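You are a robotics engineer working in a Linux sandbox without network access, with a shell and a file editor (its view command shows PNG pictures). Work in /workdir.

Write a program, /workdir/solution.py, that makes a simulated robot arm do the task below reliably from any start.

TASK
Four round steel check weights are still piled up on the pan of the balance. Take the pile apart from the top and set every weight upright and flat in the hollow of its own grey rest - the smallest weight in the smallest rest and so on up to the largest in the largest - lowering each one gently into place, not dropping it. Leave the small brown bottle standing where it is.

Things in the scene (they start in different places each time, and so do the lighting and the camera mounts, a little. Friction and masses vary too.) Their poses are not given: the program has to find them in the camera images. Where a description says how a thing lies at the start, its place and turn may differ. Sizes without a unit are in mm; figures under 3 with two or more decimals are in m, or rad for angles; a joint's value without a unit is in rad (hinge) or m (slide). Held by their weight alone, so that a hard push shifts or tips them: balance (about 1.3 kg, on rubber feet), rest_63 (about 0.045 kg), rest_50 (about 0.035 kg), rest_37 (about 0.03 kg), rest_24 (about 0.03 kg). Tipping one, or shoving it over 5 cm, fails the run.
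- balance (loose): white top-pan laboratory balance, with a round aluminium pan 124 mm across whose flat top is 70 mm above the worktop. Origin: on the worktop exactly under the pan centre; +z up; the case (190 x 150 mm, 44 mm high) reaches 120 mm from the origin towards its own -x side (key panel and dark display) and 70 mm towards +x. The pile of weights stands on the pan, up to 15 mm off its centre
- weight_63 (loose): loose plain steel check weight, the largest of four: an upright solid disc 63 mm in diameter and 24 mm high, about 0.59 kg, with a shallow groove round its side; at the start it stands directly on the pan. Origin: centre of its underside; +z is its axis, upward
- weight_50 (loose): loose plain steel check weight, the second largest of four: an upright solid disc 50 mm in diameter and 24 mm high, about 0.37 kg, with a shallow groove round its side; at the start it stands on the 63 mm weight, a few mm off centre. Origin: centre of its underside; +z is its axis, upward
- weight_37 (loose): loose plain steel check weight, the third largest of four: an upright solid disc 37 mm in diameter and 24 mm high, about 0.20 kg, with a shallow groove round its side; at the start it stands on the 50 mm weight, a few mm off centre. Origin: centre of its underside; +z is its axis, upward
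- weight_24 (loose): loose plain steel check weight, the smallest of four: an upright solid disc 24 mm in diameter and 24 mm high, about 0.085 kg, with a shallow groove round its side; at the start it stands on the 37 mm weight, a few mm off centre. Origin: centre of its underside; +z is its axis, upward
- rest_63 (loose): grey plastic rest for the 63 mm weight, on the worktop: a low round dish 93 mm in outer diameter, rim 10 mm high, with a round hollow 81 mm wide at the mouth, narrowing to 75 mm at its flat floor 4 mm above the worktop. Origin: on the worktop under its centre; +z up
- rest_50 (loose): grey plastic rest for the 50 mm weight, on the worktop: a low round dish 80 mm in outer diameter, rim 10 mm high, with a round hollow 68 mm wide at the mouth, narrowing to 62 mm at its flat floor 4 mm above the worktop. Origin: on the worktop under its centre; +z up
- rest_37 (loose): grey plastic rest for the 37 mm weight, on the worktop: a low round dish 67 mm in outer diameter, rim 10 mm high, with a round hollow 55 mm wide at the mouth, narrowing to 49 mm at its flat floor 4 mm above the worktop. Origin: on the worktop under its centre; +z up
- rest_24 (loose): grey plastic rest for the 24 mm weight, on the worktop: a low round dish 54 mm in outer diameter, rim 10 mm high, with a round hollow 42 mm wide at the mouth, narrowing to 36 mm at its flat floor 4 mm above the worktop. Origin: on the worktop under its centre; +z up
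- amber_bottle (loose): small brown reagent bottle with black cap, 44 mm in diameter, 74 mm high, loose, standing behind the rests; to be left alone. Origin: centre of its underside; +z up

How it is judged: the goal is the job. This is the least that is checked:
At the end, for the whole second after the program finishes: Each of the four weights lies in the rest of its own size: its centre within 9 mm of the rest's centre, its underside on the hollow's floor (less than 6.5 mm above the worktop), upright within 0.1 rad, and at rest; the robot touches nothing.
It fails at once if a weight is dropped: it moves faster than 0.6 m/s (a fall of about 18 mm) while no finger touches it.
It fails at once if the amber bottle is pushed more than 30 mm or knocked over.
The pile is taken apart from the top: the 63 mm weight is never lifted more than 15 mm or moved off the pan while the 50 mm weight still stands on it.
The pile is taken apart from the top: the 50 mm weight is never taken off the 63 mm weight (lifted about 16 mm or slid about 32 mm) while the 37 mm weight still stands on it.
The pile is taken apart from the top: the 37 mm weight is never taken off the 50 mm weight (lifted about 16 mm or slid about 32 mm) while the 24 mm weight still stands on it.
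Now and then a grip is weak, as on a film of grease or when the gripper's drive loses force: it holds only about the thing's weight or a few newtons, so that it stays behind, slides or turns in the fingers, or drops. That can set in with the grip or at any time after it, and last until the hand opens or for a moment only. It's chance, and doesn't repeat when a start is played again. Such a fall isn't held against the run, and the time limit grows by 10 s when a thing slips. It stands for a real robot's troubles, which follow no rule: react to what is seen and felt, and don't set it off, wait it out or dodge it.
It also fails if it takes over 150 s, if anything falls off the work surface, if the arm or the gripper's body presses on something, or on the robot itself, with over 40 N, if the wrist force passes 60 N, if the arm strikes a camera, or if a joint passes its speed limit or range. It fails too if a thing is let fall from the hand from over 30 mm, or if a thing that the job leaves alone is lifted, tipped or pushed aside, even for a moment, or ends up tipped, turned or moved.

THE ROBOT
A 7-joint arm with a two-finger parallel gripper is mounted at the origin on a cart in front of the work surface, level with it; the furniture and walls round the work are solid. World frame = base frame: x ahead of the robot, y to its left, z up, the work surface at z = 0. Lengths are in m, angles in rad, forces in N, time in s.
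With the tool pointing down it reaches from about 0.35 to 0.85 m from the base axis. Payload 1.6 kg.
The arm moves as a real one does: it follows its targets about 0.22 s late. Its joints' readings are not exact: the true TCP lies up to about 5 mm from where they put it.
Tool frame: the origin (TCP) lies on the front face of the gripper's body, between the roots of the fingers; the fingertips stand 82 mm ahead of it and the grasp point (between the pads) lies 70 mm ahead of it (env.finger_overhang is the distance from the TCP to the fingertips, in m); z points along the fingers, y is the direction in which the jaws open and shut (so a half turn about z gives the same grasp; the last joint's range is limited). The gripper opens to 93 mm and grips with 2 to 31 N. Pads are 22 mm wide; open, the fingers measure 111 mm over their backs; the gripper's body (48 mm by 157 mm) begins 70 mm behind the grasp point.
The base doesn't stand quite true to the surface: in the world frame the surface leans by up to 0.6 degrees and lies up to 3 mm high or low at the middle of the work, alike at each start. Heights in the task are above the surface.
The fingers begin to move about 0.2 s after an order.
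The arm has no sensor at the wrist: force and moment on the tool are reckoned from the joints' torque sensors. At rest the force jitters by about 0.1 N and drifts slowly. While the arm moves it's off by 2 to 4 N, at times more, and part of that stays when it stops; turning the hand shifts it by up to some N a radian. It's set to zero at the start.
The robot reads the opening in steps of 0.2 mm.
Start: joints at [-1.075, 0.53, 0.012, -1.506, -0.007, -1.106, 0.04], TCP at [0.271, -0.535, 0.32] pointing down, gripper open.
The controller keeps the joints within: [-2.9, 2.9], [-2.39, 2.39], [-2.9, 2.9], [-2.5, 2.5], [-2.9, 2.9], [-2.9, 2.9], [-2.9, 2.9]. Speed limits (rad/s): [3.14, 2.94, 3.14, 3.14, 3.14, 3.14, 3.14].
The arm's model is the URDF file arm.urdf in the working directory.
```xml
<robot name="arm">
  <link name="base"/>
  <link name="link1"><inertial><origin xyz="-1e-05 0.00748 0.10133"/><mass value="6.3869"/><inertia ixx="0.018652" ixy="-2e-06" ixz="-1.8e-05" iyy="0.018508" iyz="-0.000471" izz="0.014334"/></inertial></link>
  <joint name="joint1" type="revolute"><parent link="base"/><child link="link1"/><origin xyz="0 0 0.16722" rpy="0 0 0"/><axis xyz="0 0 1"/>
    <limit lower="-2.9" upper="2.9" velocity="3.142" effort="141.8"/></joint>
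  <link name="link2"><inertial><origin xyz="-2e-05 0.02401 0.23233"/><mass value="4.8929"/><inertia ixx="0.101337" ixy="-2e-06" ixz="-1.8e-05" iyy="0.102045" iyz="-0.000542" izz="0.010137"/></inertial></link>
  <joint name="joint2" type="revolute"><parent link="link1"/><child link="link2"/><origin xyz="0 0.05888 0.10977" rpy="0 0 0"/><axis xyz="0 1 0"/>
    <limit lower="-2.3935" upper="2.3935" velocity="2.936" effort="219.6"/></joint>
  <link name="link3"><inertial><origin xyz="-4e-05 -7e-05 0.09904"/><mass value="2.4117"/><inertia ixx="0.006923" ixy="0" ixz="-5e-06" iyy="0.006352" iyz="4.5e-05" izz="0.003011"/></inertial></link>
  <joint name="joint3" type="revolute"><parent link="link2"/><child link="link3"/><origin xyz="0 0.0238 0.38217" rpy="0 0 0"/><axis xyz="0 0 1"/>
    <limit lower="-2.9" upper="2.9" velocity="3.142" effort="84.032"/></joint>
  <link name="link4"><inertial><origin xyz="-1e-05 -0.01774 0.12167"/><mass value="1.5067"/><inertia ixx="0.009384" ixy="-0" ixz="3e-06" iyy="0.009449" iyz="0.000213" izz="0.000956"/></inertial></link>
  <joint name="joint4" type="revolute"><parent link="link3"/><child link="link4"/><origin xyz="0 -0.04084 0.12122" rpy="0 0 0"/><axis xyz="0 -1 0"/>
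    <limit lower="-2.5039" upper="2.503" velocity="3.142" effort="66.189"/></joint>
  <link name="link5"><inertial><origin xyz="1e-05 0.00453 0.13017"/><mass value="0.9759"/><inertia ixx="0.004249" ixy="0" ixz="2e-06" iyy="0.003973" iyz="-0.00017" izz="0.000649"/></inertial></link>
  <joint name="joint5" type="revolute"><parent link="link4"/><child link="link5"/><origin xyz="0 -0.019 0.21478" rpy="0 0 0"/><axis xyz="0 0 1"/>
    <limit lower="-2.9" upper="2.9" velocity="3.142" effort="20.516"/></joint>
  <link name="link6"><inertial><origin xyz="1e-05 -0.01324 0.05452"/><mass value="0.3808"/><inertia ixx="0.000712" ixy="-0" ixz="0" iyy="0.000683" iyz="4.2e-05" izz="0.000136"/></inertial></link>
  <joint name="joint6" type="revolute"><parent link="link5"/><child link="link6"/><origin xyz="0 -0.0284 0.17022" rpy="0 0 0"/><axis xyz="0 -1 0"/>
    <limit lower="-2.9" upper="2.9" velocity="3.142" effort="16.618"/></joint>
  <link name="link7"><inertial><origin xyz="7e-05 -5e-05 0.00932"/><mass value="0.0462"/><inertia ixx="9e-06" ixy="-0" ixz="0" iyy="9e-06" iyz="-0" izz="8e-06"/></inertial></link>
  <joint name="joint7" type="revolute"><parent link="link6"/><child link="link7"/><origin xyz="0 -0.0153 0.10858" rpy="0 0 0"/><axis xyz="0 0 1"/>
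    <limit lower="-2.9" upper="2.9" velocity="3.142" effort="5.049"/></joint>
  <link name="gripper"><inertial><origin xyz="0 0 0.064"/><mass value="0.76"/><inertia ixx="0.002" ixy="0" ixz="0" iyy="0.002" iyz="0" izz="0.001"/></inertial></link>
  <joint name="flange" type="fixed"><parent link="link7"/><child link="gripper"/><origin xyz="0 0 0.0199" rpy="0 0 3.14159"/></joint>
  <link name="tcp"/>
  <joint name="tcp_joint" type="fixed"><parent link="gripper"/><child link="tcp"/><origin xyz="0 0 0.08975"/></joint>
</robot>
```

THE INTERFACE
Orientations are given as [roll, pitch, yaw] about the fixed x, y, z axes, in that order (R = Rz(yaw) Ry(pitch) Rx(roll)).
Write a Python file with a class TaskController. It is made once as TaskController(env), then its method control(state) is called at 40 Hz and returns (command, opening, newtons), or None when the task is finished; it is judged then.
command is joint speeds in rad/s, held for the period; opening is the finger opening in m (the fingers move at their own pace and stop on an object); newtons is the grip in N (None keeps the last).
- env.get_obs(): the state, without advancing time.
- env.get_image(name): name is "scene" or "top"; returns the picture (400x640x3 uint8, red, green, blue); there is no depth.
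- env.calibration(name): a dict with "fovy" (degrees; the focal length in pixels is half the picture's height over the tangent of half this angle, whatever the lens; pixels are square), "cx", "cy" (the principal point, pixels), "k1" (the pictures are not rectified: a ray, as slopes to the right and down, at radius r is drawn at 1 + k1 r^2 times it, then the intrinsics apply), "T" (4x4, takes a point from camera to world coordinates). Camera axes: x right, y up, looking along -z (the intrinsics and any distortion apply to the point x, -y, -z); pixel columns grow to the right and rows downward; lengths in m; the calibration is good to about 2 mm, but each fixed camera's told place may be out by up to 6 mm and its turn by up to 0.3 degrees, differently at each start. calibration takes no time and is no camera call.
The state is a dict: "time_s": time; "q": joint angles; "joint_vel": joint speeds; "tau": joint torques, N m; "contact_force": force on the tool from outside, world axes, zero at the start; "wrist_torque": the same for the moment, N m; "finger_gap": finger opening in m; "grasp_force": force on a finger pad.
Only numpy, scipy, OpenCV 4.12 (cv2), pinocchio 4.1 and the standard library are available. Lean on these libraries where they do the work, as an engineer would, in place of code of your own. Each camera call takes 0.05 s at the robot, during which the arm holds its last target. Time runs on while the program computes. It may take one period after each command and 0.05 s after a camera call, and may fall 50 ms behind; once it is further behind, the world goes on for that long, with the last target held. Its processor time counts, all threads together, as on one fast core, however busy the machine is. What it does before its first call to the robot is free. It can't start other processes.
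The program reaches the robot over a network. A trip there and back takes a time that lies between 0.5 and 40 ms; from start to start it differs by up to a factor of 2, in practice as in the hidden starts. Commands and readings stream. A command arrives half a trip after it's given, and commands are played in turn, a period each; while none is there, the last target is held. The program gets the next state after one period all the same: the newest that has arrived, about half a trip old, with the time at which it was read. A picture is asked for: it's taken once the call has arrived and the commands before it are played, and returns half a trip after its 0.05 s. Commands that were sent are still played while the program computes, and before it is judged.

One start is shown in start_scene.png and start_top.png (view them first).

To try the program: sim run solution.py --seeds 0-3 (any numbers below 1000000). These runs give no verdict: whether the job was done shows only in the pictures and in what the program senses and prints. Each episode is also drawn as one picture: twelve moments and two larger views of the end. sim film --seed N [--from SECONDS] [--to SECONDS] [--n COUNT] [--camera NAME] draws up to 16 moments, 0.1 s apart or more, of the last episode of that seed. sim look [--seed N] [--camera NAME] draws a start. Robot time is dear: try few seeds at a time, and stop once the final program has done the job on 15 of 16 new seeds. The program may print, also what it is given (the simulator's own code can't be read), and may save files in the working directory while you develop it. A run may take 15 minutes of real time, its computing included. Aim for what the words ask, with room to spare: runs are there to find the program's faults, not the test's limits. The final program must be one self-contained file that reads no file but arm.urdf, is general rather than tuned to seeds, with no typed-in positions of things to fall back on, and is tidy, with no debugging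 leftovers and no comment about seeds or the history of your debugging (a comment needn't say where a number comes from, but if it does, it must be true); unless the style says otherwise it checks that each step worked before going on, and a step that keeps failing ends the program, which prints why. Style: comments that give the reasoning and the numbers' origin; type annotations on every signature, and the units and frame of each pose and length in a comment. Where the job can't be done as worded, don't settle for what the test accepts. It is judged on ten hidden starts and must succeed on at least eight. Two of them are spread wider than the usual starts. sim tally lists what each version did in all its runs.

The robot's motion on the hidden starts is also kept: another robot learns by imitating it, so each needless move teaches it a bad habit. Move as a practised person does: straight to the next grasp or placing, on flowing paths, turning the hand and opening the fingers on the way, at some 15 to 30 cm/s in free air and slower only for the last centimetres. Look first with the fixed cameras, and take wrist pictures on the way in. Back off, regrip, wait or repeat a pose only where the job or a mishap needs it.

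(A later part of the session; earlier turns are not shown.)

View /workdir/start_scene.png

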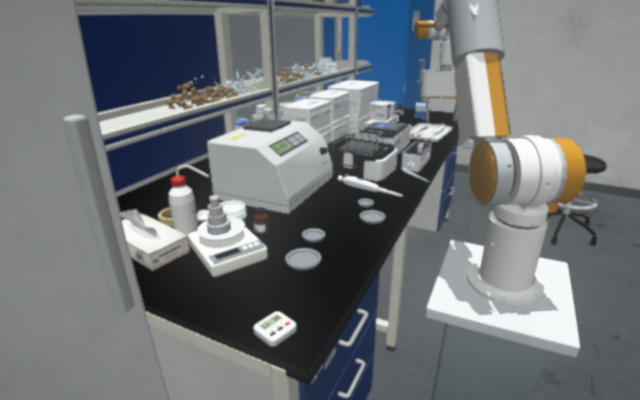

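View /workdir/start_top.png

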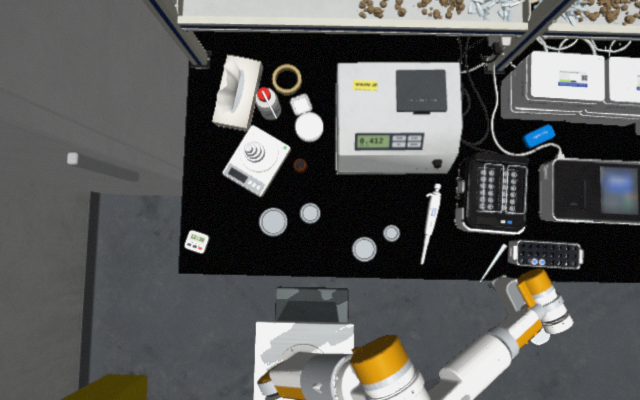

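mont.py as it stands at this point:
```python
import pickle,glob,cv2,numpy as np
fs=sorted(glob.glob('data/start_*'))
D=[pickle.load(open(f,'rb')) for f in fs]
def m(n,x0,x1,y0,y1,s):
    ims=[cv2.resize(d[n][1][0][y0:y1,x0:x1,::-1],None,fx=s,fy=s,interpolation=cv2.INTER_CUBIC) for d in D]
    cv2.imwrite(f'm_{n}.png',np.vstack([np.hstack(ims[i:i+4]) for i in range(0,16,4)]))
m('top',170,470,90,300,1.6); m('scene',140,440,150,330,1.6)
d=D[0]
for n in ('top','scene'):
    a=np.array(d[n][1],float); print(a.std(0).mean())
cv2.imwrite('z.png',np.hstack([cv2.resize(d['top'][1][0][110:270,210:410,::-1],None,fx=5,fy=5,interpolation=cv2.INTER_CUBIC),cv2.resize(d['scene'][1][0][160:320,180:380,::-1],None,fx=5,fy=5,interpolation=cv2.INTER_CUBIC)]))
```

```bash
cd /workdir; mkdir -p dev; cat > dev/p1.py <<'E'
"""Take a pile of four check weights off a balance and set each one in its own rest.

The cameras and the arm disagree by up to 15 mm, and a weight has 6 mm of play in its rest.
So the outlines of the rests, the balance, the weights and the robot's own hand are matched in
both pictures, and one Kalman filter estimates their places together with the errors of the
cameras and of the joint readings. The last millimetres of each placing are done by touch.

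Lengths are in m, angles in rad, forces in N and times in s. Places are in the world frame
unless a comment says otherwise; a "height" is measured from the worktop.
"""
from __future__ import annotations

from collections import deque
from dataclasses import dataclass
from typing import Any, Generator, Iterable, Sequence

import cv2
import numpy as np
import pinocchio as pin
from scipy.ndimage import maximum_filter

cv2.setNumThreads(1)  # processor time is charged for all threads together

Array = np.ndarray

# --- Sizes from the task description (m). Weights and rests are indexed smallest first. ---
WEIGHT_RADIUS = (0.012, 0.0185, 0.025, 0.0315)
WEIGHT_HEIGHT = 0.024
REST_RADIUS = (0.027, 0.0335, 0.040, 0.0465)
REST_RIM, REST_FLOOR = 0.010, 0.004
PAN_RADIUS, PAN_HEIGHT = 0.062, 0.070
CASE_HALF = (0.095, 0.075)  # half sizes along the balance's own x and y
CASE_SHIFT = -0.025  # the case's middle along the balance's own x
CASE_HEIGHT = 0.044
BOTTLE_RADIUS, BOTTLE_HEIGHT = 0.022, 0.074
FINGER_LENGTH = 0.0817  # TCP to fingertips
FINGER_HALF = (0.011, 0.0045)  # half sizes along the tool's x and y
BODY_HALF = (0.024, 0.0785)  # half sizes along the tool's x and y
MAX_OPENING = 0.093
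# Measured in pictures of the hand (m).
BODY_HEIGHT = 0.072
BODY_CORNER = 0.022

# The part of the worktop that is searched (world x, y in m): the arm's reach in front of it.
SEARCH_LOW, SEARCH_HIGH = np.array([0.28, -0.48]), np.array([0.84, 0.52])
UP = np.array([0.0, 0.0, 1.0])


class TaskError(Exception):
    """A step failed for good; the message says why."""


# ------------------------------------------------------------------ cameras and outlines
class Camera:
    """Pinhole camera with one radial distortion term."""

    def __init__(self, calibration: dict[str, Any]) -> None:
        focal = 200.0 / np.tan(np.radians(calibration["fovy"]) / 2)  # pixels; 400 rows
        self.focal, self.k1 = focal, calibration["k1"]
        self.centre = np.array([calibration["cx"], calibration["cy"]])  # pixels
        pose = np.asarray(calibration["T"], float)
        self.origin = pose[:3, 3].copy()  # m, world
        self.axes = pose[:3, :3] * [1, -1, -1]  # columns: right, down, ahead, in the world

    def project(self, points: Array) -> Array:
        """Pixels (column, row) of world points (m)."""
        local = (points - self.origin) @ self.axes
        slope = local[..., :2] / local[..., 2:]
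        return self.centre + self.focal * slope * (1 + self.k1 * (slope**2).sum(-1, keepdims=True))

    def jacobian(self, point: Array) -> Array:
        """Pixels per m of world motion of a point (2 x 3)."""
        return (self.project(point + 1e-4 * np.eye(3)) - self.project(point)).T / 1e-4

    def plan_view(self, grey: Array, z: float, cell: float) -> Array:
        """The searched area resampled on the plane z (m); rows run along x, columns along y."""
        x, y = np.meshgrid(*map(np.arange, SEARCH_LOW, SEARCH_HIGH, (cell, cell)), indexing="ij")
        pixels = self.project(np.stack([x, y, np.full_like(x, z)], -1)).astype(np.float32)
        return cv2.remap(grey, pixels, None, cv2.INTER_LINEAR, borderMode=cv2.BORDER_REPLICATE)


class Picture:
    """A camera picture with its brightness gradient."""

    def __init__(self, rgb: Array) -> None:
        self.rgb = rgb
        self.grey = cv2.cvtColor(rgb, cv2.COLOR_RGB2GRAY).astype(np.float32)
        # Grey levels per pixel, to the right and down.
        self.gradient = cv2.merge([cv2.Scharr(self.grey, -1, 1, 0, scale=1 / 32),
                                   cv2.Scharr(self.grey, -1, 0, 1, scale=1 / 32)])


def rounded_box(half: Sequence[float], corner: float, spacing: float = 0.004) -> Array:
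    """Anticlockwise points (m) about `spacing` apart round a rectangle with round corners."""
    angle = np.linspace(0, 2 * np.pi, 64, endpoint=False) + np.pi / 64
    ray = np.stack([np.cos(angle), np.sin(angle)], -1)
    ring = corner * ray + np.sign(ray) * (np.asarray(half) - corner)
    ring = np.vstack([ring, ring[:1]])
    arc = np.r_[0, np.cumsum(np.linalg.norm(np.diff(ring, axis=0), axis=1))]
    at = np.linspace(0, arc[-1], max(24, int(arc[-1] / spacing)), endpoint=False)
    return np.stack([np.interp(at, arc, ring[:, 0]), np.interp(at, arc, ring[:, 1])], -1)


def disc(radius: float) -> Array:
    """Anticlockwise points (m) round a circle."""
    return rounded_box((radius, radius), radius)


@dataclass
class Outline:
    """Edge samples in a picture."""

    pixels: Array  # (n, 2)
    normals: Array  # (n, 2) outward; the length is the length of edge (pixels) of the sample
    polarity: Array  # (n,) +1: brighter inside, -1: brighter outside, 0: either

    def select(self, keep: Array) -> Outline:
        return Outline(self.pixels[keep], self.normals[keep], self.polarity[keep])

    def behind(self, others: Iterable[Outline], margin: float = 0.7) -> Outline:
        """What is left when nearer convex things, grown by `margin` pixels, hide their part."""
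        keep = np.ones(len(self.pixels), bool)
        for other in others:
            hull = cv2.convexHull(other.pixels.astype(np.float32))
            keep &= [cv2.pointPolygonTest(hull, tuple(p), True) < -margin for p in self.pixels]
        return self.select(keep)

    @staticmethod
    def join(parts: Sequence[Outline]) -> Outline:
        return Outline(np.vstack([p.pixels for p in parts]), np.vstack([p.normals for p in parts]),
                       np.concatenate([p.polarity for p in parts]))


def prism_outline(camera: Camera, section: Array, pose: pin.SE3, length: float,
                  crease: int | None = 1, foot: int | None = 0, rest: int = 0) -> Outline:
    """Visible edges of a convex `section` (m) drawn out by `length` (m) along the z of `pose`.

    `pose` is in the world frame. The last arguments are polarities (None leaves the edge out):
    of the crease between the visible end and the side, of the side's far rim, and of the rest.
    """
    eye = pose.actInv(camera.origin)
    step = (np.roll(section, -1, 0) - np.roll(section, 1, 0)) / 2
    facing = ((eye[:2] - section) * step[:, ::-1] * [1, -1]).sum(1) > 0
    near, far = (length, 0.0) if eye[2] > length / 2 else (0.0, length)

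    def edge(local: Array, along: Array, inside: Array, polarity: int) -> Outline:
        """Samples `local` with tangents `along` and a point `inside` (m, prism's frame)."""
        start, end, inner = (camera.project(p @ pose.rotation.T + pose.translation)
                             for p in (local - along / 2, local + along / 2, inside))
        pixels, normals = (start + end) / 2, (end - start)[:, ::-1] * [1, -1]
        normals *= np.sign(((pixels - inner) * normals).sum(1, keepdims=True))
        return Outline(pixels, normals, np.full(len(pixels), polarity))

    parts = []
    for z, keep, polarity in ((near, ~facing, rest), (near, facing, crease), (far, facing, foot)):
        if polarity is not None:
            parts.append(edge(np.insert(section[keep], 2, z, 1), np.insert(step[keep], 2, 0, 1),
                              z * UP, polarity))
    count = max(2, round(length / 0.004))
    levels = (np.arange(count)[:, None] + 0.5) * length / count * UP
    for i in np.flatnonzero(facing != np.roll(facing, 1)):
        rim = np.append((section[i] + section[i - 1]) / 2, 0)
        parts.append(edge(levels + rim, length / count * UP, levels, rest))
    return Outline.join(parts)


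def upright(point: Array, yaw: float = 0.0) -> pin.SE3:
    """World pose at `point` (m), turned by `yaw` (rad) about the vertical."""
    return pin.SE3(pin.rpy.rpyToMatrix(0.0, 0.0, yaw), np.asarray(point, float))


def edge_scores(picture: Picture, outline: Outline, shifts: Array) -> Array:
    """For each shift (pixels) of the outline: how much of its length (pixels) lies on edges.

    The gradient is compressed so that a few strong edges of the background do not outvote
    the many faint ones of the thing itself; 4 levels per pixel is about twice the noise.
    """
    at = (shifts.reshape(-1, 1, 2) + outline.pixels).astype(np.float32)
    gradient = cv2.remap(picture.gradient, at, None, cv2.INTER_CUBIC)
    length = np.linalg.norm(outline.normals, axis=1).astype(np.float32) + 1e-6
    nx, ny = (outline.normals.T / length).astype(np.float32)
    across = -(gradient[..., 0] * nx + gradient[..., 1] * ny)
    along = gradient[..., 0] * ny - gradient[..., 1] * nx
    across = np.where(outline.polarity == 0, np.abs(across), across * outline.polarity.astype(np.float32))
    size = across**2 + along**2 + 16
    return ((across * np.abs(across) / size**0.75) @ length).reshape(shifts.shape[:-1])


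def grid(reach: float, step: float) -> Array:
    """Square grid of offsets (n, n, 2) about zero."""
    ticks = step * np.arange(-np.ceil(reach / step), np.ceil(reach / step) + 1)
    return np.stack(np.meshgrid(ticks, ticks, indexing="ij"), -1)


def match(picture: Picture, outline: Outline, reach: float) -> tuple[Array, float]:
    """The outline's best shift within `reach` (pixels), and its score per pixel of length."""
    best, score = np.zeros(2), 0.0
    for shifts in (grid(reach, 0.7), grid(0.6, 0.2), grid(0.1, 0.05)):
        scores = edge_scores(picture, outline, best + shifts)
        best, score = best + shifts.reshape(-1, 2)[scores.argmax()], scores.max()
    return best, float(score / np.linalg.norm(outline.normals, axis=1).sum())


# ------------------------------------------------------------------ arm model
class Arm:
    """Kinematics of the point midway between the fingertips, in the tool's orientation."""

    def __init__(self) -> None:
        self.model = pin.buildModelFromUrdf("arm.urdf")
        tcp = self.model.frames[self.model.getFrameId("tcp")]
        self.frame = self.model.addFrame(pin.Frame(
            "tips", tcp.parentJoint, tcp.placement * upright(FINGER_LENGTH * UP),
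            pin.FrameType.OP_FRAME))
        self.data = self.model.createData()

    def pose(self, q: Array) -> pin.SE3:
        """World pose (m) of the fingertips for joint angles q (rad)."""
        pin.framesForwardKinematics(self.model, self.data, q)
        return self.data.oMf[self.frame].copy()

    def jacobian(self, q: Array) -> Array:
        """World twist of the fingertips (m, rad) per rad of each joint."""
        return pin.computeFrameJacobian(self.model, self.data, q, self.frame,
                                        pin.LOCAL_WORLD_ALIGNED)

    def solve(self, goal: pin.SE3, q: Array, rounds: int = 2) -> Array:
        """Joint angles near q (rad) for a world pose; the spare freedom keeps the elbow up."""
        for _ in range(rounds):
            now, jacobian = self.pose(q), self.jacobian(q)
            error = np.r_[goal.translation - now.translation,
                          pin.log3(goal.rotation @ now.rotation.T)]
            drift = np.zeros(7)
            drift[2] = -0.03 * q[2]
            step = drift + np.linalg.lstsq(jacobian, error - jacobian @ drift, rcond=1e-3)[0]
            q = q + step / max(1.0, np.abs(step).max() / 0.4)
        return q


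# ------------------------------------------------------------------ the estimate
class Survey:
    """Kalman filter over the errors of the cameras and the arm and the places of the things.

    State: each camera's shift (m) and turn (rad) in the world frame, the joint reading errors
    (rad), the worktop's z at MIDDLE (m) and its two slopes, then world x, y (m) of each thing.
    """

    CAMERA = {"top": slice(0, 6), "scene": slice(6, 12)}
    JOINTS, WORKTOP = slice(12, 19), slice(19, 22)
    MIDDLE = np.array([0.55, 0.0])

    def __init__(self, arm: Arm, calibrations: dict[str, dict[str, Any]]) -> None:
        self.arm, self.calibrations = arm, calibrations
        self.cameras = {name: Camera(c) for name, c in calibrations.items()}
        # Standard deviations: a little over half the bounds in the task description.
        # 2.5 mrad at each joint moves the fingertips by about 3 mm in all.
        camera = [0.004] * 3 + [0.003] * 3
        self.cov = np.diag(np.r_[camera, camera, [0.0025] * 7, 0.002, 0.006, 0.006] ** 2)
        self.state = np.zeros(len(self.cov))
        self.slots: dict[str, slice] = {}

    def put(self, name: str, xy: Array) -> None:
        """Start a thing afresh near world xy (m), leaving its exact place to the pictures."""
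        if name not in self.slots:
            self.slots[name] = slice(len(self.state), len(self.state) + 2)
            self.state, self.cov = np.pad(self.state, (0, 2)), np.pad(self.cov, (0, 2))
        slot = self.slots[name]
        self.state[slot] = xy
        self.cov[slot], self.cov[:, slot] = 0, 0
        self.cov[slot, slot] = 0.03**2 * np.eye(2)

    def above(self, xy: Array, height: float) -> Array:
        """World point (m) at a height over the worktop at world xy."""
        return np.append(xy, height + self.state[self.WORKTOP] @ np.r_[1, xy - self.MIDDLE])

    def point(self, name: str, height: float = 0.0) -> Array:
        """World point (m) on a thing's axis at a height over the worktop."""
        return self.above(self.state[self.slots[name]], height)

    def hand(self, q: Array) -> pin.SE3:
        """True world pose (m) of the fingertips for joint readings q (rad)."""
        return self.arm.pose(q + self.state[self.JOINTS])

    def see_thing(self, view: str, name: str, height: float, shift: Array, noise: Array) -> bool:
        """Take in that a thing's point at `height` (m) is seen `shift` pixels from expected."""
        point = self.point(name, height)
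        motion = np.zeros((3, len(self.state)))
        motion[:2, self.slots[name]] = np.eye(2)
        motion[2, self.WORKTOP] = np.r_[1, point[:2] - self.MIDDLE]
        return self._update(view, point, motion, shift, noise)

    def see_hand(self, view: str, q: Array, point: Array, shift: Array, noise: Array) -> bool:
        """The same for a world point (m) fixed to the hand, at joint readings q (rad)."""
        twist = self.arm.jacobian(q)
        motion = np.zeros((3, len(self.state)))
        motion[:, self.JOINTS] = twist[:3] - pin.skew(point - self.hand(q).translation) @ twist[3:]
        return self._update(view, point, motion, shift, noise)

    def _update(self, view: str, point: Array, motion: Array, shift: Array, noise: Array) -> bool:
        """Kalman step; `motion` is d(point)/d(state), `noise` a covariance in pixels squared."""
        camera = self.cameras[view]
        motion[:, self.CAMERA[view]] = np.hstack([-np.eye(3), pin.skew(point - camera.origin)])
        model = camera.jacobian(point) @ motion
        inverse = np.linalg.inv(model @ self.cov @ model.T + noise)
        self.last = (shift, shift @ inverse @ shift)
        if shift @ inverse @ shift > 14.0:  # chi-square, 2 degrees, 1 in 1000: a false match
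            return False
        gain = self.cov @ model.T @ inverse
        self.state = self.state + gain @ shift
        self.cov = self.cov - gain @ model @ self.cov
        self.cov = (self.cov + self.cov.T) / 2
        for name, slot in self.CAMERA.items():
            self.cameras[name] = camera = Camera(self.calibrations[name])
            camera.origin += self.state[slot][:3]
            camera.axes = pin.exp3(self.state[slot][3:]) @ camera.axes
        return True


def pixel_noise(sigma: float) -> Array:
    """Covariance (pixels squared) of a match that is good to `sigma` pixels."""
    return sigma**2 * np.eye(2)


# ------------------------------------------------------------------ finding things
REST_NAMES = tuple(f"rest_{round(2000 * r)}" for r in WEIGHT_RADIUS)
WEIGHT_NAMES = tuple(f"weight_{round(2000 * r)}" for r in WEIGHT_RADIUS)
WEIGHT_SECTIONS = tuple(disc(r) for r in WEIGHT_RADIUS)
REST_SECTIONS = tuple(disc(r) for r in REST_RADIUS)
PAN_SECTION = disc(PAN_RADIUS)
CASE_SECTION = rounded_box(CASE_HALF, 0.010, 0.008) + [CASE_SHIFT, 0]
BODY_SECTION = rounded_box(BODY_HALF, BODY_CORNER)
FINGER_SECTION = rounded_box(FINGER_HALF, 0.001)
PILE_LEVEL = tuple(PAN_HEIGHT + (3 - i) * WEIGHT_HEIGHT for i in range(4))  # undersides' heights


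class Scene:
    """Finds the things and the hand in pictures and feeds the matches to the survey."""

    def __init__(self, survey: Survey) -> None:
        self.survey = survey
        self.balance_yaw = 0.0  # rad, world
        self.level = list(PILE_LEVEL)  # height of each weight's underside (m)
        self.bottle: Array | None = None  # world x, y (m)

    def first_look(self, pictures: dict[str, Picture]) -> None:
        """Find everything, with the arm still out of the way."""
        self.find_balance(pictures["top"])
        self.find_rests(pictures["top"])
        self.find_bottle(pictures["top"])
        self.tie_cameras(pictures["scene"])
        self.find_pile(pictures)

    def case_outline(self, view: str) -> Outline:
        pose = upright(self.survey.point("balance", 0.004), self.balance_yaw)  # on its feet
        return prism_outline(self.survey.cameras[view], CASE_SECTION, pose, CASE_HEIGHT - 0.004,
                             crease=1, foot=1, rest=1)

    def rest_outline(self, view: str, i: int) -> Outline:
        return prism_outline(self.survey.cameras[view], REST_SECTIONS[i],
                             upright(self.survey.point(REST_NAMES[i])), REST_RIM, 1, 1, 1)

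    def weight_outline(self, view: str, i: int, base: Array) -> Outline:
        """An upright weight with its underside at `base` (m, world). Light comes from above,
        so its top and the metal it stands on are both brighter than its side."""
        return prism_outline(self.survey.cameras[view], WEIGHT_SECTIONS[i], upright(base),
                             WEIGHT_HEIGHT, crease=1, foot=-1)

    def find_balance(self, top: Picture) -> None:
        """A white rectangle of the case's size on the black worktop, darker at the key panel."""
        cell = 0.006
        view = self.survey.cameras["top"].plan_view(top.grey, CASE_HEIGHT, cell)
        view = cv2.copyMakeBorder(view, *[27] * 4, cv2.BORDER_REPLICATE)
        offsets, best = cell * grid(27, 1), (0.0, 0.0, np.zeros(2))
        for yaw in np.radians(np.arange(-180, 180, 8)):
            x, y = np.moveaxis(offsets @ upright(UP, yaw).rotation[:2, :2], -1, 0)
            outside = np.maximum(abs(x - CASE_SHIFT) - CASE_HALF[0], abs(y) - CASE_HALF[1])
            case, border = outside < 0, (outside > 0.004) & (outside < 0.022)
            white = case * np.where(x < -0.075, 0.5, 1.0)
            template = (white / white.sum() - border / border.sum()).astype(np.float32)
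            scores = cv2.matchTemplate(view, template, cv2.TM_CCORR)
            if scores.max() > best[0]:
                cells = np.array(np.unravel_index(scores.argmax(), scores.shape))
                best = (scores.max(), yaw, SEARCH_LOW + cell * cells)
        self.survey.put("balance", best[2])
        self.balance_yaw = best[1]
        for turn, reach in ((0.04, 3.0), (0.012, 0.7)):
            fits = []
            for yaw in self.balance_yaw + turn * np.arange(-2, 3):
                self.balance_yaw = yaw
                fits.append((*match(top, self.case_outline("top"), reach), yaw))
            shift, score, self.balance_yaw = max(fits, key=lambda fit: fit[1])
            self.survey.put("balance", self.survey.point("balance")[:2])
            self.survey.see_thing("top", "balance", CASE_HEIGHT, shift, pixel_noise(0.3))
        self.dbg = [best[0], score]
        if score < 2.0:
            raise TaskError("the balance was not found")

    def find_rests(self, top: Picture) -> None:
        """Each rest is an even grey disc of its own size with black worktop all round it."""
        cell = 0.003
        camera = self.survey.cameras["top"]
        view = camera.plan_view(top.grey, REST_RIM, cell)
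        for i, radius in enumerate(REST_RADIUS):
            distance = cell * np.linalg.norm(grid((radius + 0.009) / cell, 1), axis=-1)
            template = np.clip((radius - distance) / cell + 0.5, 0, 1).astype(np.float32)
            scores = cv2.matchTemplate(view, template, cv2.TM_CCOEFF_NORMED)
            peaks = np.argwhere((scores == maximum_filter(scores, 9)) & (scores > 0.6))
            fits = []
            for peak in sorted(peaks, key=lambda p: -scores[tuple(p)])[:4]:
                xy = SEARCH_LOW + cell * (peak + len(template) // 2)
                self.survey.put(REST_NAMES[i], xy)
                outline = self.rest_outline("top", i)
                shift = match(top, outline, 1.4)[0]
                fits.append((self.roundness(top, outline, shift), xy, shift))
            self.dbg.append(sorted([round(f[0],2) for f in fits])[::-1][:2])
            score, xy, shift = max(fits, key=lambda fit: fit[0], default=(0.0, None, None))
            if score < 0.6:
                raise TaskError(f"{REST_NAMES[i]} was not found")
            self.survey.put(REST_NAMES[i], xy)
            self.survey.see_thing("top", REST_NAMES[i], REST_RIM, shift, pixel_noise(0.15))

    @staticmethod
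    def roundness(picture: Picture, outline: Outline, shift: Array) -> float:
        """Share of an outline that has a step down to the dark worktop within 1.2 pixels."""
        unit = outline.normals / np.linalg.norm(outline.normals, axis=1, keepdims=True)
        at = outline.pixels + shift + np.array([-1.2, 1.2])[:, None, None] * unit
        inside, outside = cv2.remap(picture.grey, at.astype(np.float32), None, cv2.INTER_LINEAR)
        return float(np.mean((inside - outside) / (inside + outside + 20)) / 0.5)

    def find_bottle(self, top: Picture) -> None:
        """The bottle's shoulder is the one dark red-brown ring; it is needed only for steering."""
        red, green, blue = cv2.split(top.rgb.astype(np.float32))
        brown = ((red > 1.3 * green + 10) & (red > 1.3 * blue + 10) & (red < 170)).astype(np.float32)
        cell = 0.004
        view = self.survey.cameras["top"].plan_view(brown, 0.05, cell)
        distance = cell * np.linalg.norm(grid(8, 1), axis=-1)
        ring = (distance > 0.012) & (distance < BOTTLE_RADIUS)
        around = distance > BOTTLE_RADIUS + 0.006
        scores = cv2.filter2D(view, -1, ring / ring.sum() - around / around.sum())
        self.dbg.append(scores.max())
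        if scores.max() > 0.3:
            self.bottle = SEARCH_LOW + cell * np.array(np.unravel_index(scores.argmax(), scores.shape))

    def tie_cameras(self, picture: Picture) -> None:
        """Match the balance and the rests, known from above, in the scene camera."""
        survey = self.survey

        def solids() -> tuple[Outline, Outline, Outline]:
            """The case, the pan and a cylinder that holds the pile wherever it stands."""
            camera = survey.cameras["scene"]
            pan = upright(survey.point("balance", PAN_HEIGHT - 0.003))
            pile = upright(survey.point("balance", PAN_HEIGHT))
            return (self.case_outline("scene"),
                    prism_outline(camera, PAN_SECTION, pan, 0.003, foot=None),
                    prism_outline(camera, disc(0.042), pile, 4 * WEIGHT_HEIGHT))

        # All together first: the cameras may disagree by 8 pixels, more than single things allow.
        case, pan, pile = solids()
        rests = [self.rest_outline("scene", i).behind([case, pan, pile]) for i in range(4)]
        balance = Outline.join([case.behind([pan, pile]), pan.behind([pile])])
        common = match(picture, Outline.join([balance, *rests]), 9.0)[0]
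        survey.see_thing("scene", "balance", CASE_HEIGHT, common, pixel_noise(1.5))
        case, pan, pile = solids()
        balance = Outline.join([case.behind([pan, pile]), pan.behind([pile])])
        survey.see_thing("scene", "balance", CASE_HEIGHT, match(picture, balance, 2.1)[0],
                         pixel_noise(0.3))
        self.dbg.append(common.round(1));self.dbg.append(survey.last[0].round(2))
        for i in range(4):
            whole = self.rest_outline("scene", i)
            if len(whole.behind([case, pan, pile]).pixels) == len(whole.pixels):
                survey.see_thing("scene", REST_NAMES[i], REST_RIM, match(picture, whole, 2.1)[0],
                                 pixel_noise(0.25))
                self.dbg.append(survey.last[0].round(2))

    def weight_scores(self, pictures: dict[str, Picture], bases: dict[int, Array], i: int,
                      offsets: Array) -> Array:
        """Edge score over all pictures for weight i moved by world x, y `offsets` (m).

        `bases` holds the undersides (m, world) of the weights in its pile."""
        total = np.zeros(offsets.shape[:-1])
        for view, picture in pictures.items():
            upper = [self.weight_outline(view, j, bases[j]) for j in bases if j < i]
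            outline = self.weight_outline(view, i, bases[i]).behind(upper)
            slope = self.survey.cameras[view].jacobian(bases[i])[:, :2]
            total += edge_scores(picture, outline, offsets @ slope.T)
        return total

    def find_pile(self, pictures: dict[str, Picture]) -> None:
        """Find the pile as a whole on the pan, then each weight on the one below it."""
        survey = self.survey
        bases = {i: survey.point("balance", PILE_LEVEL[i]) for i in range(4)}
        offsets = grid(0.024, 0.002)
        # Each weight may be some mm off the one below, hence the widened maxima.
        total = sum(maximum_filter(self.weight_scores(pictures, bases, i, offsets), size)
                    for i, size in enumerate((5, 5, 3, 1)))
        for base in bases.values():
            base[:2] += offsets.reshape(-1, 2)[total.argmax()]
        for reach, step in ((0.006, 0.001), (0.0016, 0.0004)):
            offsets = grid(reach, step)
            for i in (3, 2, 1, 0):
                scores = self.weight_scores(pictures, bases, i, offsets)
                for j in range(i + 1) if step == 0.001 else (i,):
                    bases[j][:2] += offsets.reshape(-1, 2)[scores.argmax()]
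        self.dbg2=[]
        for i in range(4):
            survey.put(WEIGHT_NAMES[i], bases[i][:2])
            survey.see_thing("top", WEIGHT_NAMES[i], PILE_LEVEL[i], np.zeros(2), pixel_noise(0.3))
            survey.see_thing("scene", WEIGHT_NAMES[i], PILE_LEVEL[i], np.zeros(2), pixel_noise(0.4))
            o=grid(0.004,0.00025)
            self.dbg2.append([ (o.reshape(-1,2)[self.weight_scores({v:pictures[v]},bases,i,o).argmax()]*1000) for v in pictures])
E
cat > dev/t1.py <<'E'
import sys,pickle,glob,time; sys.path.insert(0,'dev')
from p1 import *
np.set_printoptions(precision=2,suppress=True,linewidth=200)
def draw(im,outs,u,r,S=480):
    u=np.round(u).astype(int); s=S/(2*r)
    c=cv2.resize(cv2.getRectSubPix(im[:,:,::-1].copy(),(2*r,2*r),(u[0]-.5,u[1]-.5)),(S,S),interpolation=cv2.INTER_CUBIC)
    for o in outs:
        for p,k in zip(o.pixels,o.polarity): cv2.circle(c,tuple((((p-u+r+.5)*s-.5)*16).astype(int)),20,[(0,255,0),(0,0,255),(255,0,0)][k],-1,cv2.LINE_AA,4)
    return c
if __name__=='__main__':
  L={'top':[],'scene':[]}; DD=[]
  for f in sorted(glob.glob('data/start_*')):
    D=pickle.load(open(f,'rb')); t=time.process_time()
    sv=Survey(Arm(),{n:D[n][0] for n in D}); sc=Scene(sv); P={n:Picture(D[n][1][0]) for n in ('top','scene')}
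    sc.first_look(P); print(round(time.process_time()-t,2),sc.dbg,sc.bottle,sv.state[19:22]*1000)
    d=np.array(sc.dbg2); DD.append(d[:,0]-d[:,1])
    b={i:sv.point(WEIGHT_NAMES[i],PILE_LEVEL[i]) for i in range(4)}
    print('   offs',np.array([(b[i]-(b[i+1] if i<3 else sv.point('balance')))[:2]*1000 for i in range(4)]).ravel(),'top-scene',DD[-1].ravel())
    for n in L:
        os=[sc.weight_outline(n,i,b[i]) for i in range(4)]
        L[n].append(draw(D[n][1][0],[os[i].behind(os[:i]) for i in range(4)]+[sc.case_outline(n)]+[sc.rest_outline(n,i) for i in range(4)],sv.cameras[n].project(b[3]),26 if n=='top' else 50))
  print(np.mean(DD,0),np.std(DD,0))
  for n in L: cv2.imwrite(f'm_{n}.png',np.vstack([np.hstack(L[n][i:i+4]) for i in range(0,16,4)]))
E
OMP_NUM_THREADS=1 python3 dev/t1.py | sed 's/np.float32//g;s/array//g'
```

```text
0.15 [(183.29774), 7.985909941159408, [1.39, 0.79], [1.41, 0.9], [1.36, 1.24], [1.39, 1.16], (0.7101947), ([-1., -0.]), ([1.1, 0.9]), ([-1.55, -0.45]), ([-0.5 , -0.35]), ([-0.2 , -0.15]), ([-0.4, -0.2])] [0.66 0.01] [-0.16 -4.36 -3.54]
   offs [-0.4  0.6 -0.6  2.  -2.2 -1.6 -2.2  0.6] top-scene [ 2.   -0.25 -2.75  3.25  1.    0.25  0.    0.  ]
0.14 [(200.06885), 8.482433806683776, [1.37, 0.78], [1.35, 0.89], [1.35, 1.21], [1.34, 0.86], (0.6766174), ([3.8, 0.9]), ([1.8 , 0.95]), ([-0.2, -0.7]), ([-0.15,  0.35]), ([-0.1 ,  0.25]), ([-0.05,  0.3 ])] [0.68 0.05] [-0.39  0.17 -1.77]
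   offs [-0.8  0.4 -4.  -2.8 -2.   1.   7.4  8.4] top-scene [ 0.5   0.75 -0.5  -1.    2.25  0.5   0.5  -1.  ]
0.13 [(191.45288), 8.026226560867507, [1.37, 0.83], [1.42, 0.95], [1.36, 1.29], [1.42, 0.86], (0.6872415), ([1.7, 3.3]), ([1.2 , 1.65]), ([-0.95,  0.  ]), ([-0.2, -0.2]), ([0.05, 0.  ]), ([0. , 0.1])] [0.67 0.02] [-1.    0.49 -2.9 ]
   offs [-1.8 -0.6 -1.  -0.4  1.4  0.   3.   6. ] top-scene [-0.75  3.5   1.   -0.25  1.25 -1.25  1.25 -0.5 ]
0.13 [(205.30554), 8.265942181611248, [1.41, 0.86], [1.38, 0.9], [1.41, 1.24], [1.37, 1.14], (0.7094439), ([-2.3,  0.2]), ([-0.2,  1.4]), ([-0.35, -1.3 ]), ([0.1 , 0.35]), ([0., 0.]), ([ 0. , -0.3])] [0.7  0.02] [-0.44  0.98 -8.32]
   offs [-0.8 -0.8  0.   0.8 -2.   0.  -6.6  0.6] top-scene [ 0.25  2.25 -0.75  1.25 -0.75  1.75  0.75  0.  ]
0.13 [(191.91197), 8.13540908019503, [1.41, 0.72], [1.42, 0.9], [1.41, 1.21], [1.43, 1.1], (0.7168631), ([-2. , -1.4]), ([0.85, 2.2 ]), ([-1.4 , -2.35]), ([-0.25, -0.7 ]), ([-0.05, -0.2 ]), ([0.25, 0.3 ])] [0.68 0.02] [ -0.22   1.61 -11.77]
   offs [-3.  -1.6  1.4 -1.4 -0.8 -1.6  2.4 -3. ] top-scene [-4.75  5.5  -2.75  3.   -2.5   4.   -2.25  2.75]
0.13 [(206.37344), 8.75797967284477, [1.43, 0.76], [1.42, 0.95], [1.45, 1.27], [1.44, 1.2], (0.75789547), ([-2.2, -0.5]), ([-0.3,  0.8]), ([-0.75, -1.6 ]), ([ 0.1 , -0.45]), ([-0.15, -0.45]), ([-0.05,  0.1 ])] [0.69 0.05] [-0.07 -2.04 -7.53]
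   offs [ 1.2 -1.  -2.2 -1.   3.2 -1.6 -7.6 -1.4] top-scene [-0.5   1.5   0.25  0.5   1.   -1.75  0.   -0.25]
0.13 [(173.8488), 8.440015951169446, [1.12, 0.57], [0.99, 0.81], [1.04, 0.95], [1.14, 0.66], (0.16804056), ([-1.9, -0.2]), ([-0.15,  0.5 ]), ([-0.45, -1.  ]), ([-0.1 ,  0.05])] None [-0.17 -0.15 -6.06]
   offs [ 3.2  0.2 -4.8 -0.4 -1.6 -2.6 11.4  1.6] top-scene [-2.25  2.   -2.    1.25 -4.5   0.    0.75  0.  ]
0.13 [(190.80626), 8.269183962084274, [1.4, 0.85], [1.42, 0.86], [1.38, 1.22], [1.37, 0.84], (0.76480085), ([1.6, 1.4]), ([1.3, 2.8]), ([-0.1 , -1.15]), ([-0.35, -0.4 ]), ([ 0.  , -0.05]), ([0.45, 0.  ])] [0.67 0.07] [-0.76 -3.51 -8.3 ]
   offs [ 1.8  2.4 -1.2  0.   1.   0.6  0.6  9.4] top-scene [-5.    3.5  -4.    3.25 -3.5   3.25 -3.25  3.25]
0.12 [(200.47627), 8.715912374821889, [1.42, 0.85], [1.44, 0.94], [1.43, 1.27], [1.4, 0.95], (0.6764574), ([3.2, 1.4]), ([1.1, 1.1]), ([-0.05, -0.55]), ([-0.15,  0.1 ])] [0.7  0.17] [-0.54  0.34 -3.78]
   offs [-0.2 -3.4 -4.6  3.2  3.4 -1.   2.   9.6] top-scene [-0.25  3.   -0.25  3.    0.    2.    2.   -0.25]
0.13 [(182.56464), 8.109353496408557, [1.4, 0.75], [1.43, 0.92], [1.43, 1.21], [1.42, 1.16], (0.8016118), ([-1.5, -0.8]), ([-0.45,  0.95]), ([-0.55, -1.7 ]), ([-0.1, -0.6]), ([0.15, 0.5 ]), ([-0.1 ,  0.05])] [0.64 0.04] [-0.04  3.08 -8.26]
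   offs [ 2.2  0.  -0.2  2.2 -1.8  1.   9.4 -1.6] top-scene [-0.75  2.5  -1.    2.   -1.25  1.75 -1.    1.  ]
0.13 [(164.9181), 7.358344291339384, [1.24, 0.7], [1.18, 0.75], [1.05, 0.85], [1.2, 0.84], (0.24572036), ([ 0.5, -0.1]), ([1.1 , 1.55]), ([-0.45, -0.95]), ([-0.3 , -0.35]), ([-0.15, -0.8 ]), ([-0.15, -0.3 ])] None [-0.36  4.45 -5.72]
   offs [ 0.4 -0.4  0.2  0.8 -2.6 -0.4  0.  -6. ] top-scene [-3.75  3.5  -2.25  1.5  -2.5   1.75 -2.5   1.25]
0.13 [(190.81418), 8.337715052231854, [1.37, 0.81], [1.37, 0.92], [1.36, 1.21], [1.35, 1.06], (0.70439917), ([-1.8, -0.1]), ([-0.3,  0.3]), ([-0.2 , -0.55]), ([-0.25, -0.45])] [0.68 0.07] [-0.14  2.21 -4.34]
   offs [-0.6 -0.8  0.  -0.2 -1.  -2.  -7.  10.6] top-scene [ 0.5  -1.75  0.   -2.25 -3.75 -5.75  1.75 -2.75]
0.13 [(189.26456), 8.001465599627377, [1.4, 0.76], [1.38, 0.94], [1.38, 1.2], [1.38, 1.14], (0.70184445), ([ 1.4, -1.2]), ([1.45, 1.4 ]), ([-0.75, -1.65]), ([-0.05, -0.15]), ([ 0. , -0.2]), ([0.15, 0.6 ])] [0.68 0.02] [-0.05 -3.86 -6.87]
   offs [ 2.  -2.   1.   1.  -1.4 -2.6 -3.  -3. ] top-scene [-4.5   4.25 -1.75  3.   -1.5   1.25 -1.5   2.  ]
0.13 [(170.0692), 7.40368735376373, [1.08, 0.73], [1.25, 0.78], [0.98, 0.92], [1.14, 0.52], (0.0), ([ 3. , -0.3]), ([1.45, 1.05]), ([-0.15, -0.9 ]), ([0.2, 0.1]), ([ 0. , -0.7]), ([0.15, 0.15])] None [-0.19  0.91 -6.3 ]
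   offs [-1.4  0.  -1.   1.6 -2.6 -2.  -5.  11. ] top-scene [-1.75  3.5  -1.    1.75 -1.25  1.25 -0.5  -0.25]
0.13 [(199.10373), 8.419555159649574, [1.41, 0.77], [1.42, 0.89], [1.38, 1.18], [1.37, 1.16], (0.70950454), ([-0.7,  0. ]), ([-0.05,  0.15]), ([-0.7 ,  0.05]), ([ 0.05, -0.1 ]), ([ 0.35, -0.3 ]), ([ 0.1, -0.1])] [0.68 0.02] [-0.05  0.39 -1.17]
   offs [-0.6  1.8  2.   0.2 -1.   0.   4.   3.4] top-scene [-1.5   4.   -0.75 -0.25  0.25  1.25  1.5  -0.25]
0.13 [(176.22113), 7.764082921212439, [1.22, 0.57], [1.11, 0.75], [1.04, 0.82], [1.18, 0.77], (0.26441866), ([2.2, 1. ]), ([1.35, 1.25]), ([-0.7, -0.2]), ([-0.05, -0.55]), ([ 0.05, -0.15])] None [-0.48  1.25 -2.88]
   offs [ 1.4  1.6 -1.6  2.4  2.6  0.6  0.  -6. ] top-scene [ 0.75  2.    0.    2.25  0.25  0.75 -0.75  0.75]
[[-1.36  2.48]
 [-1.16  1.39]
 [-0.97  0.69]
 [-0.2   0.36]] [[2.08 1.75]
 [1.28 1.6 ]
 [1.92 2.17]
 [1.53 1.42]]
```

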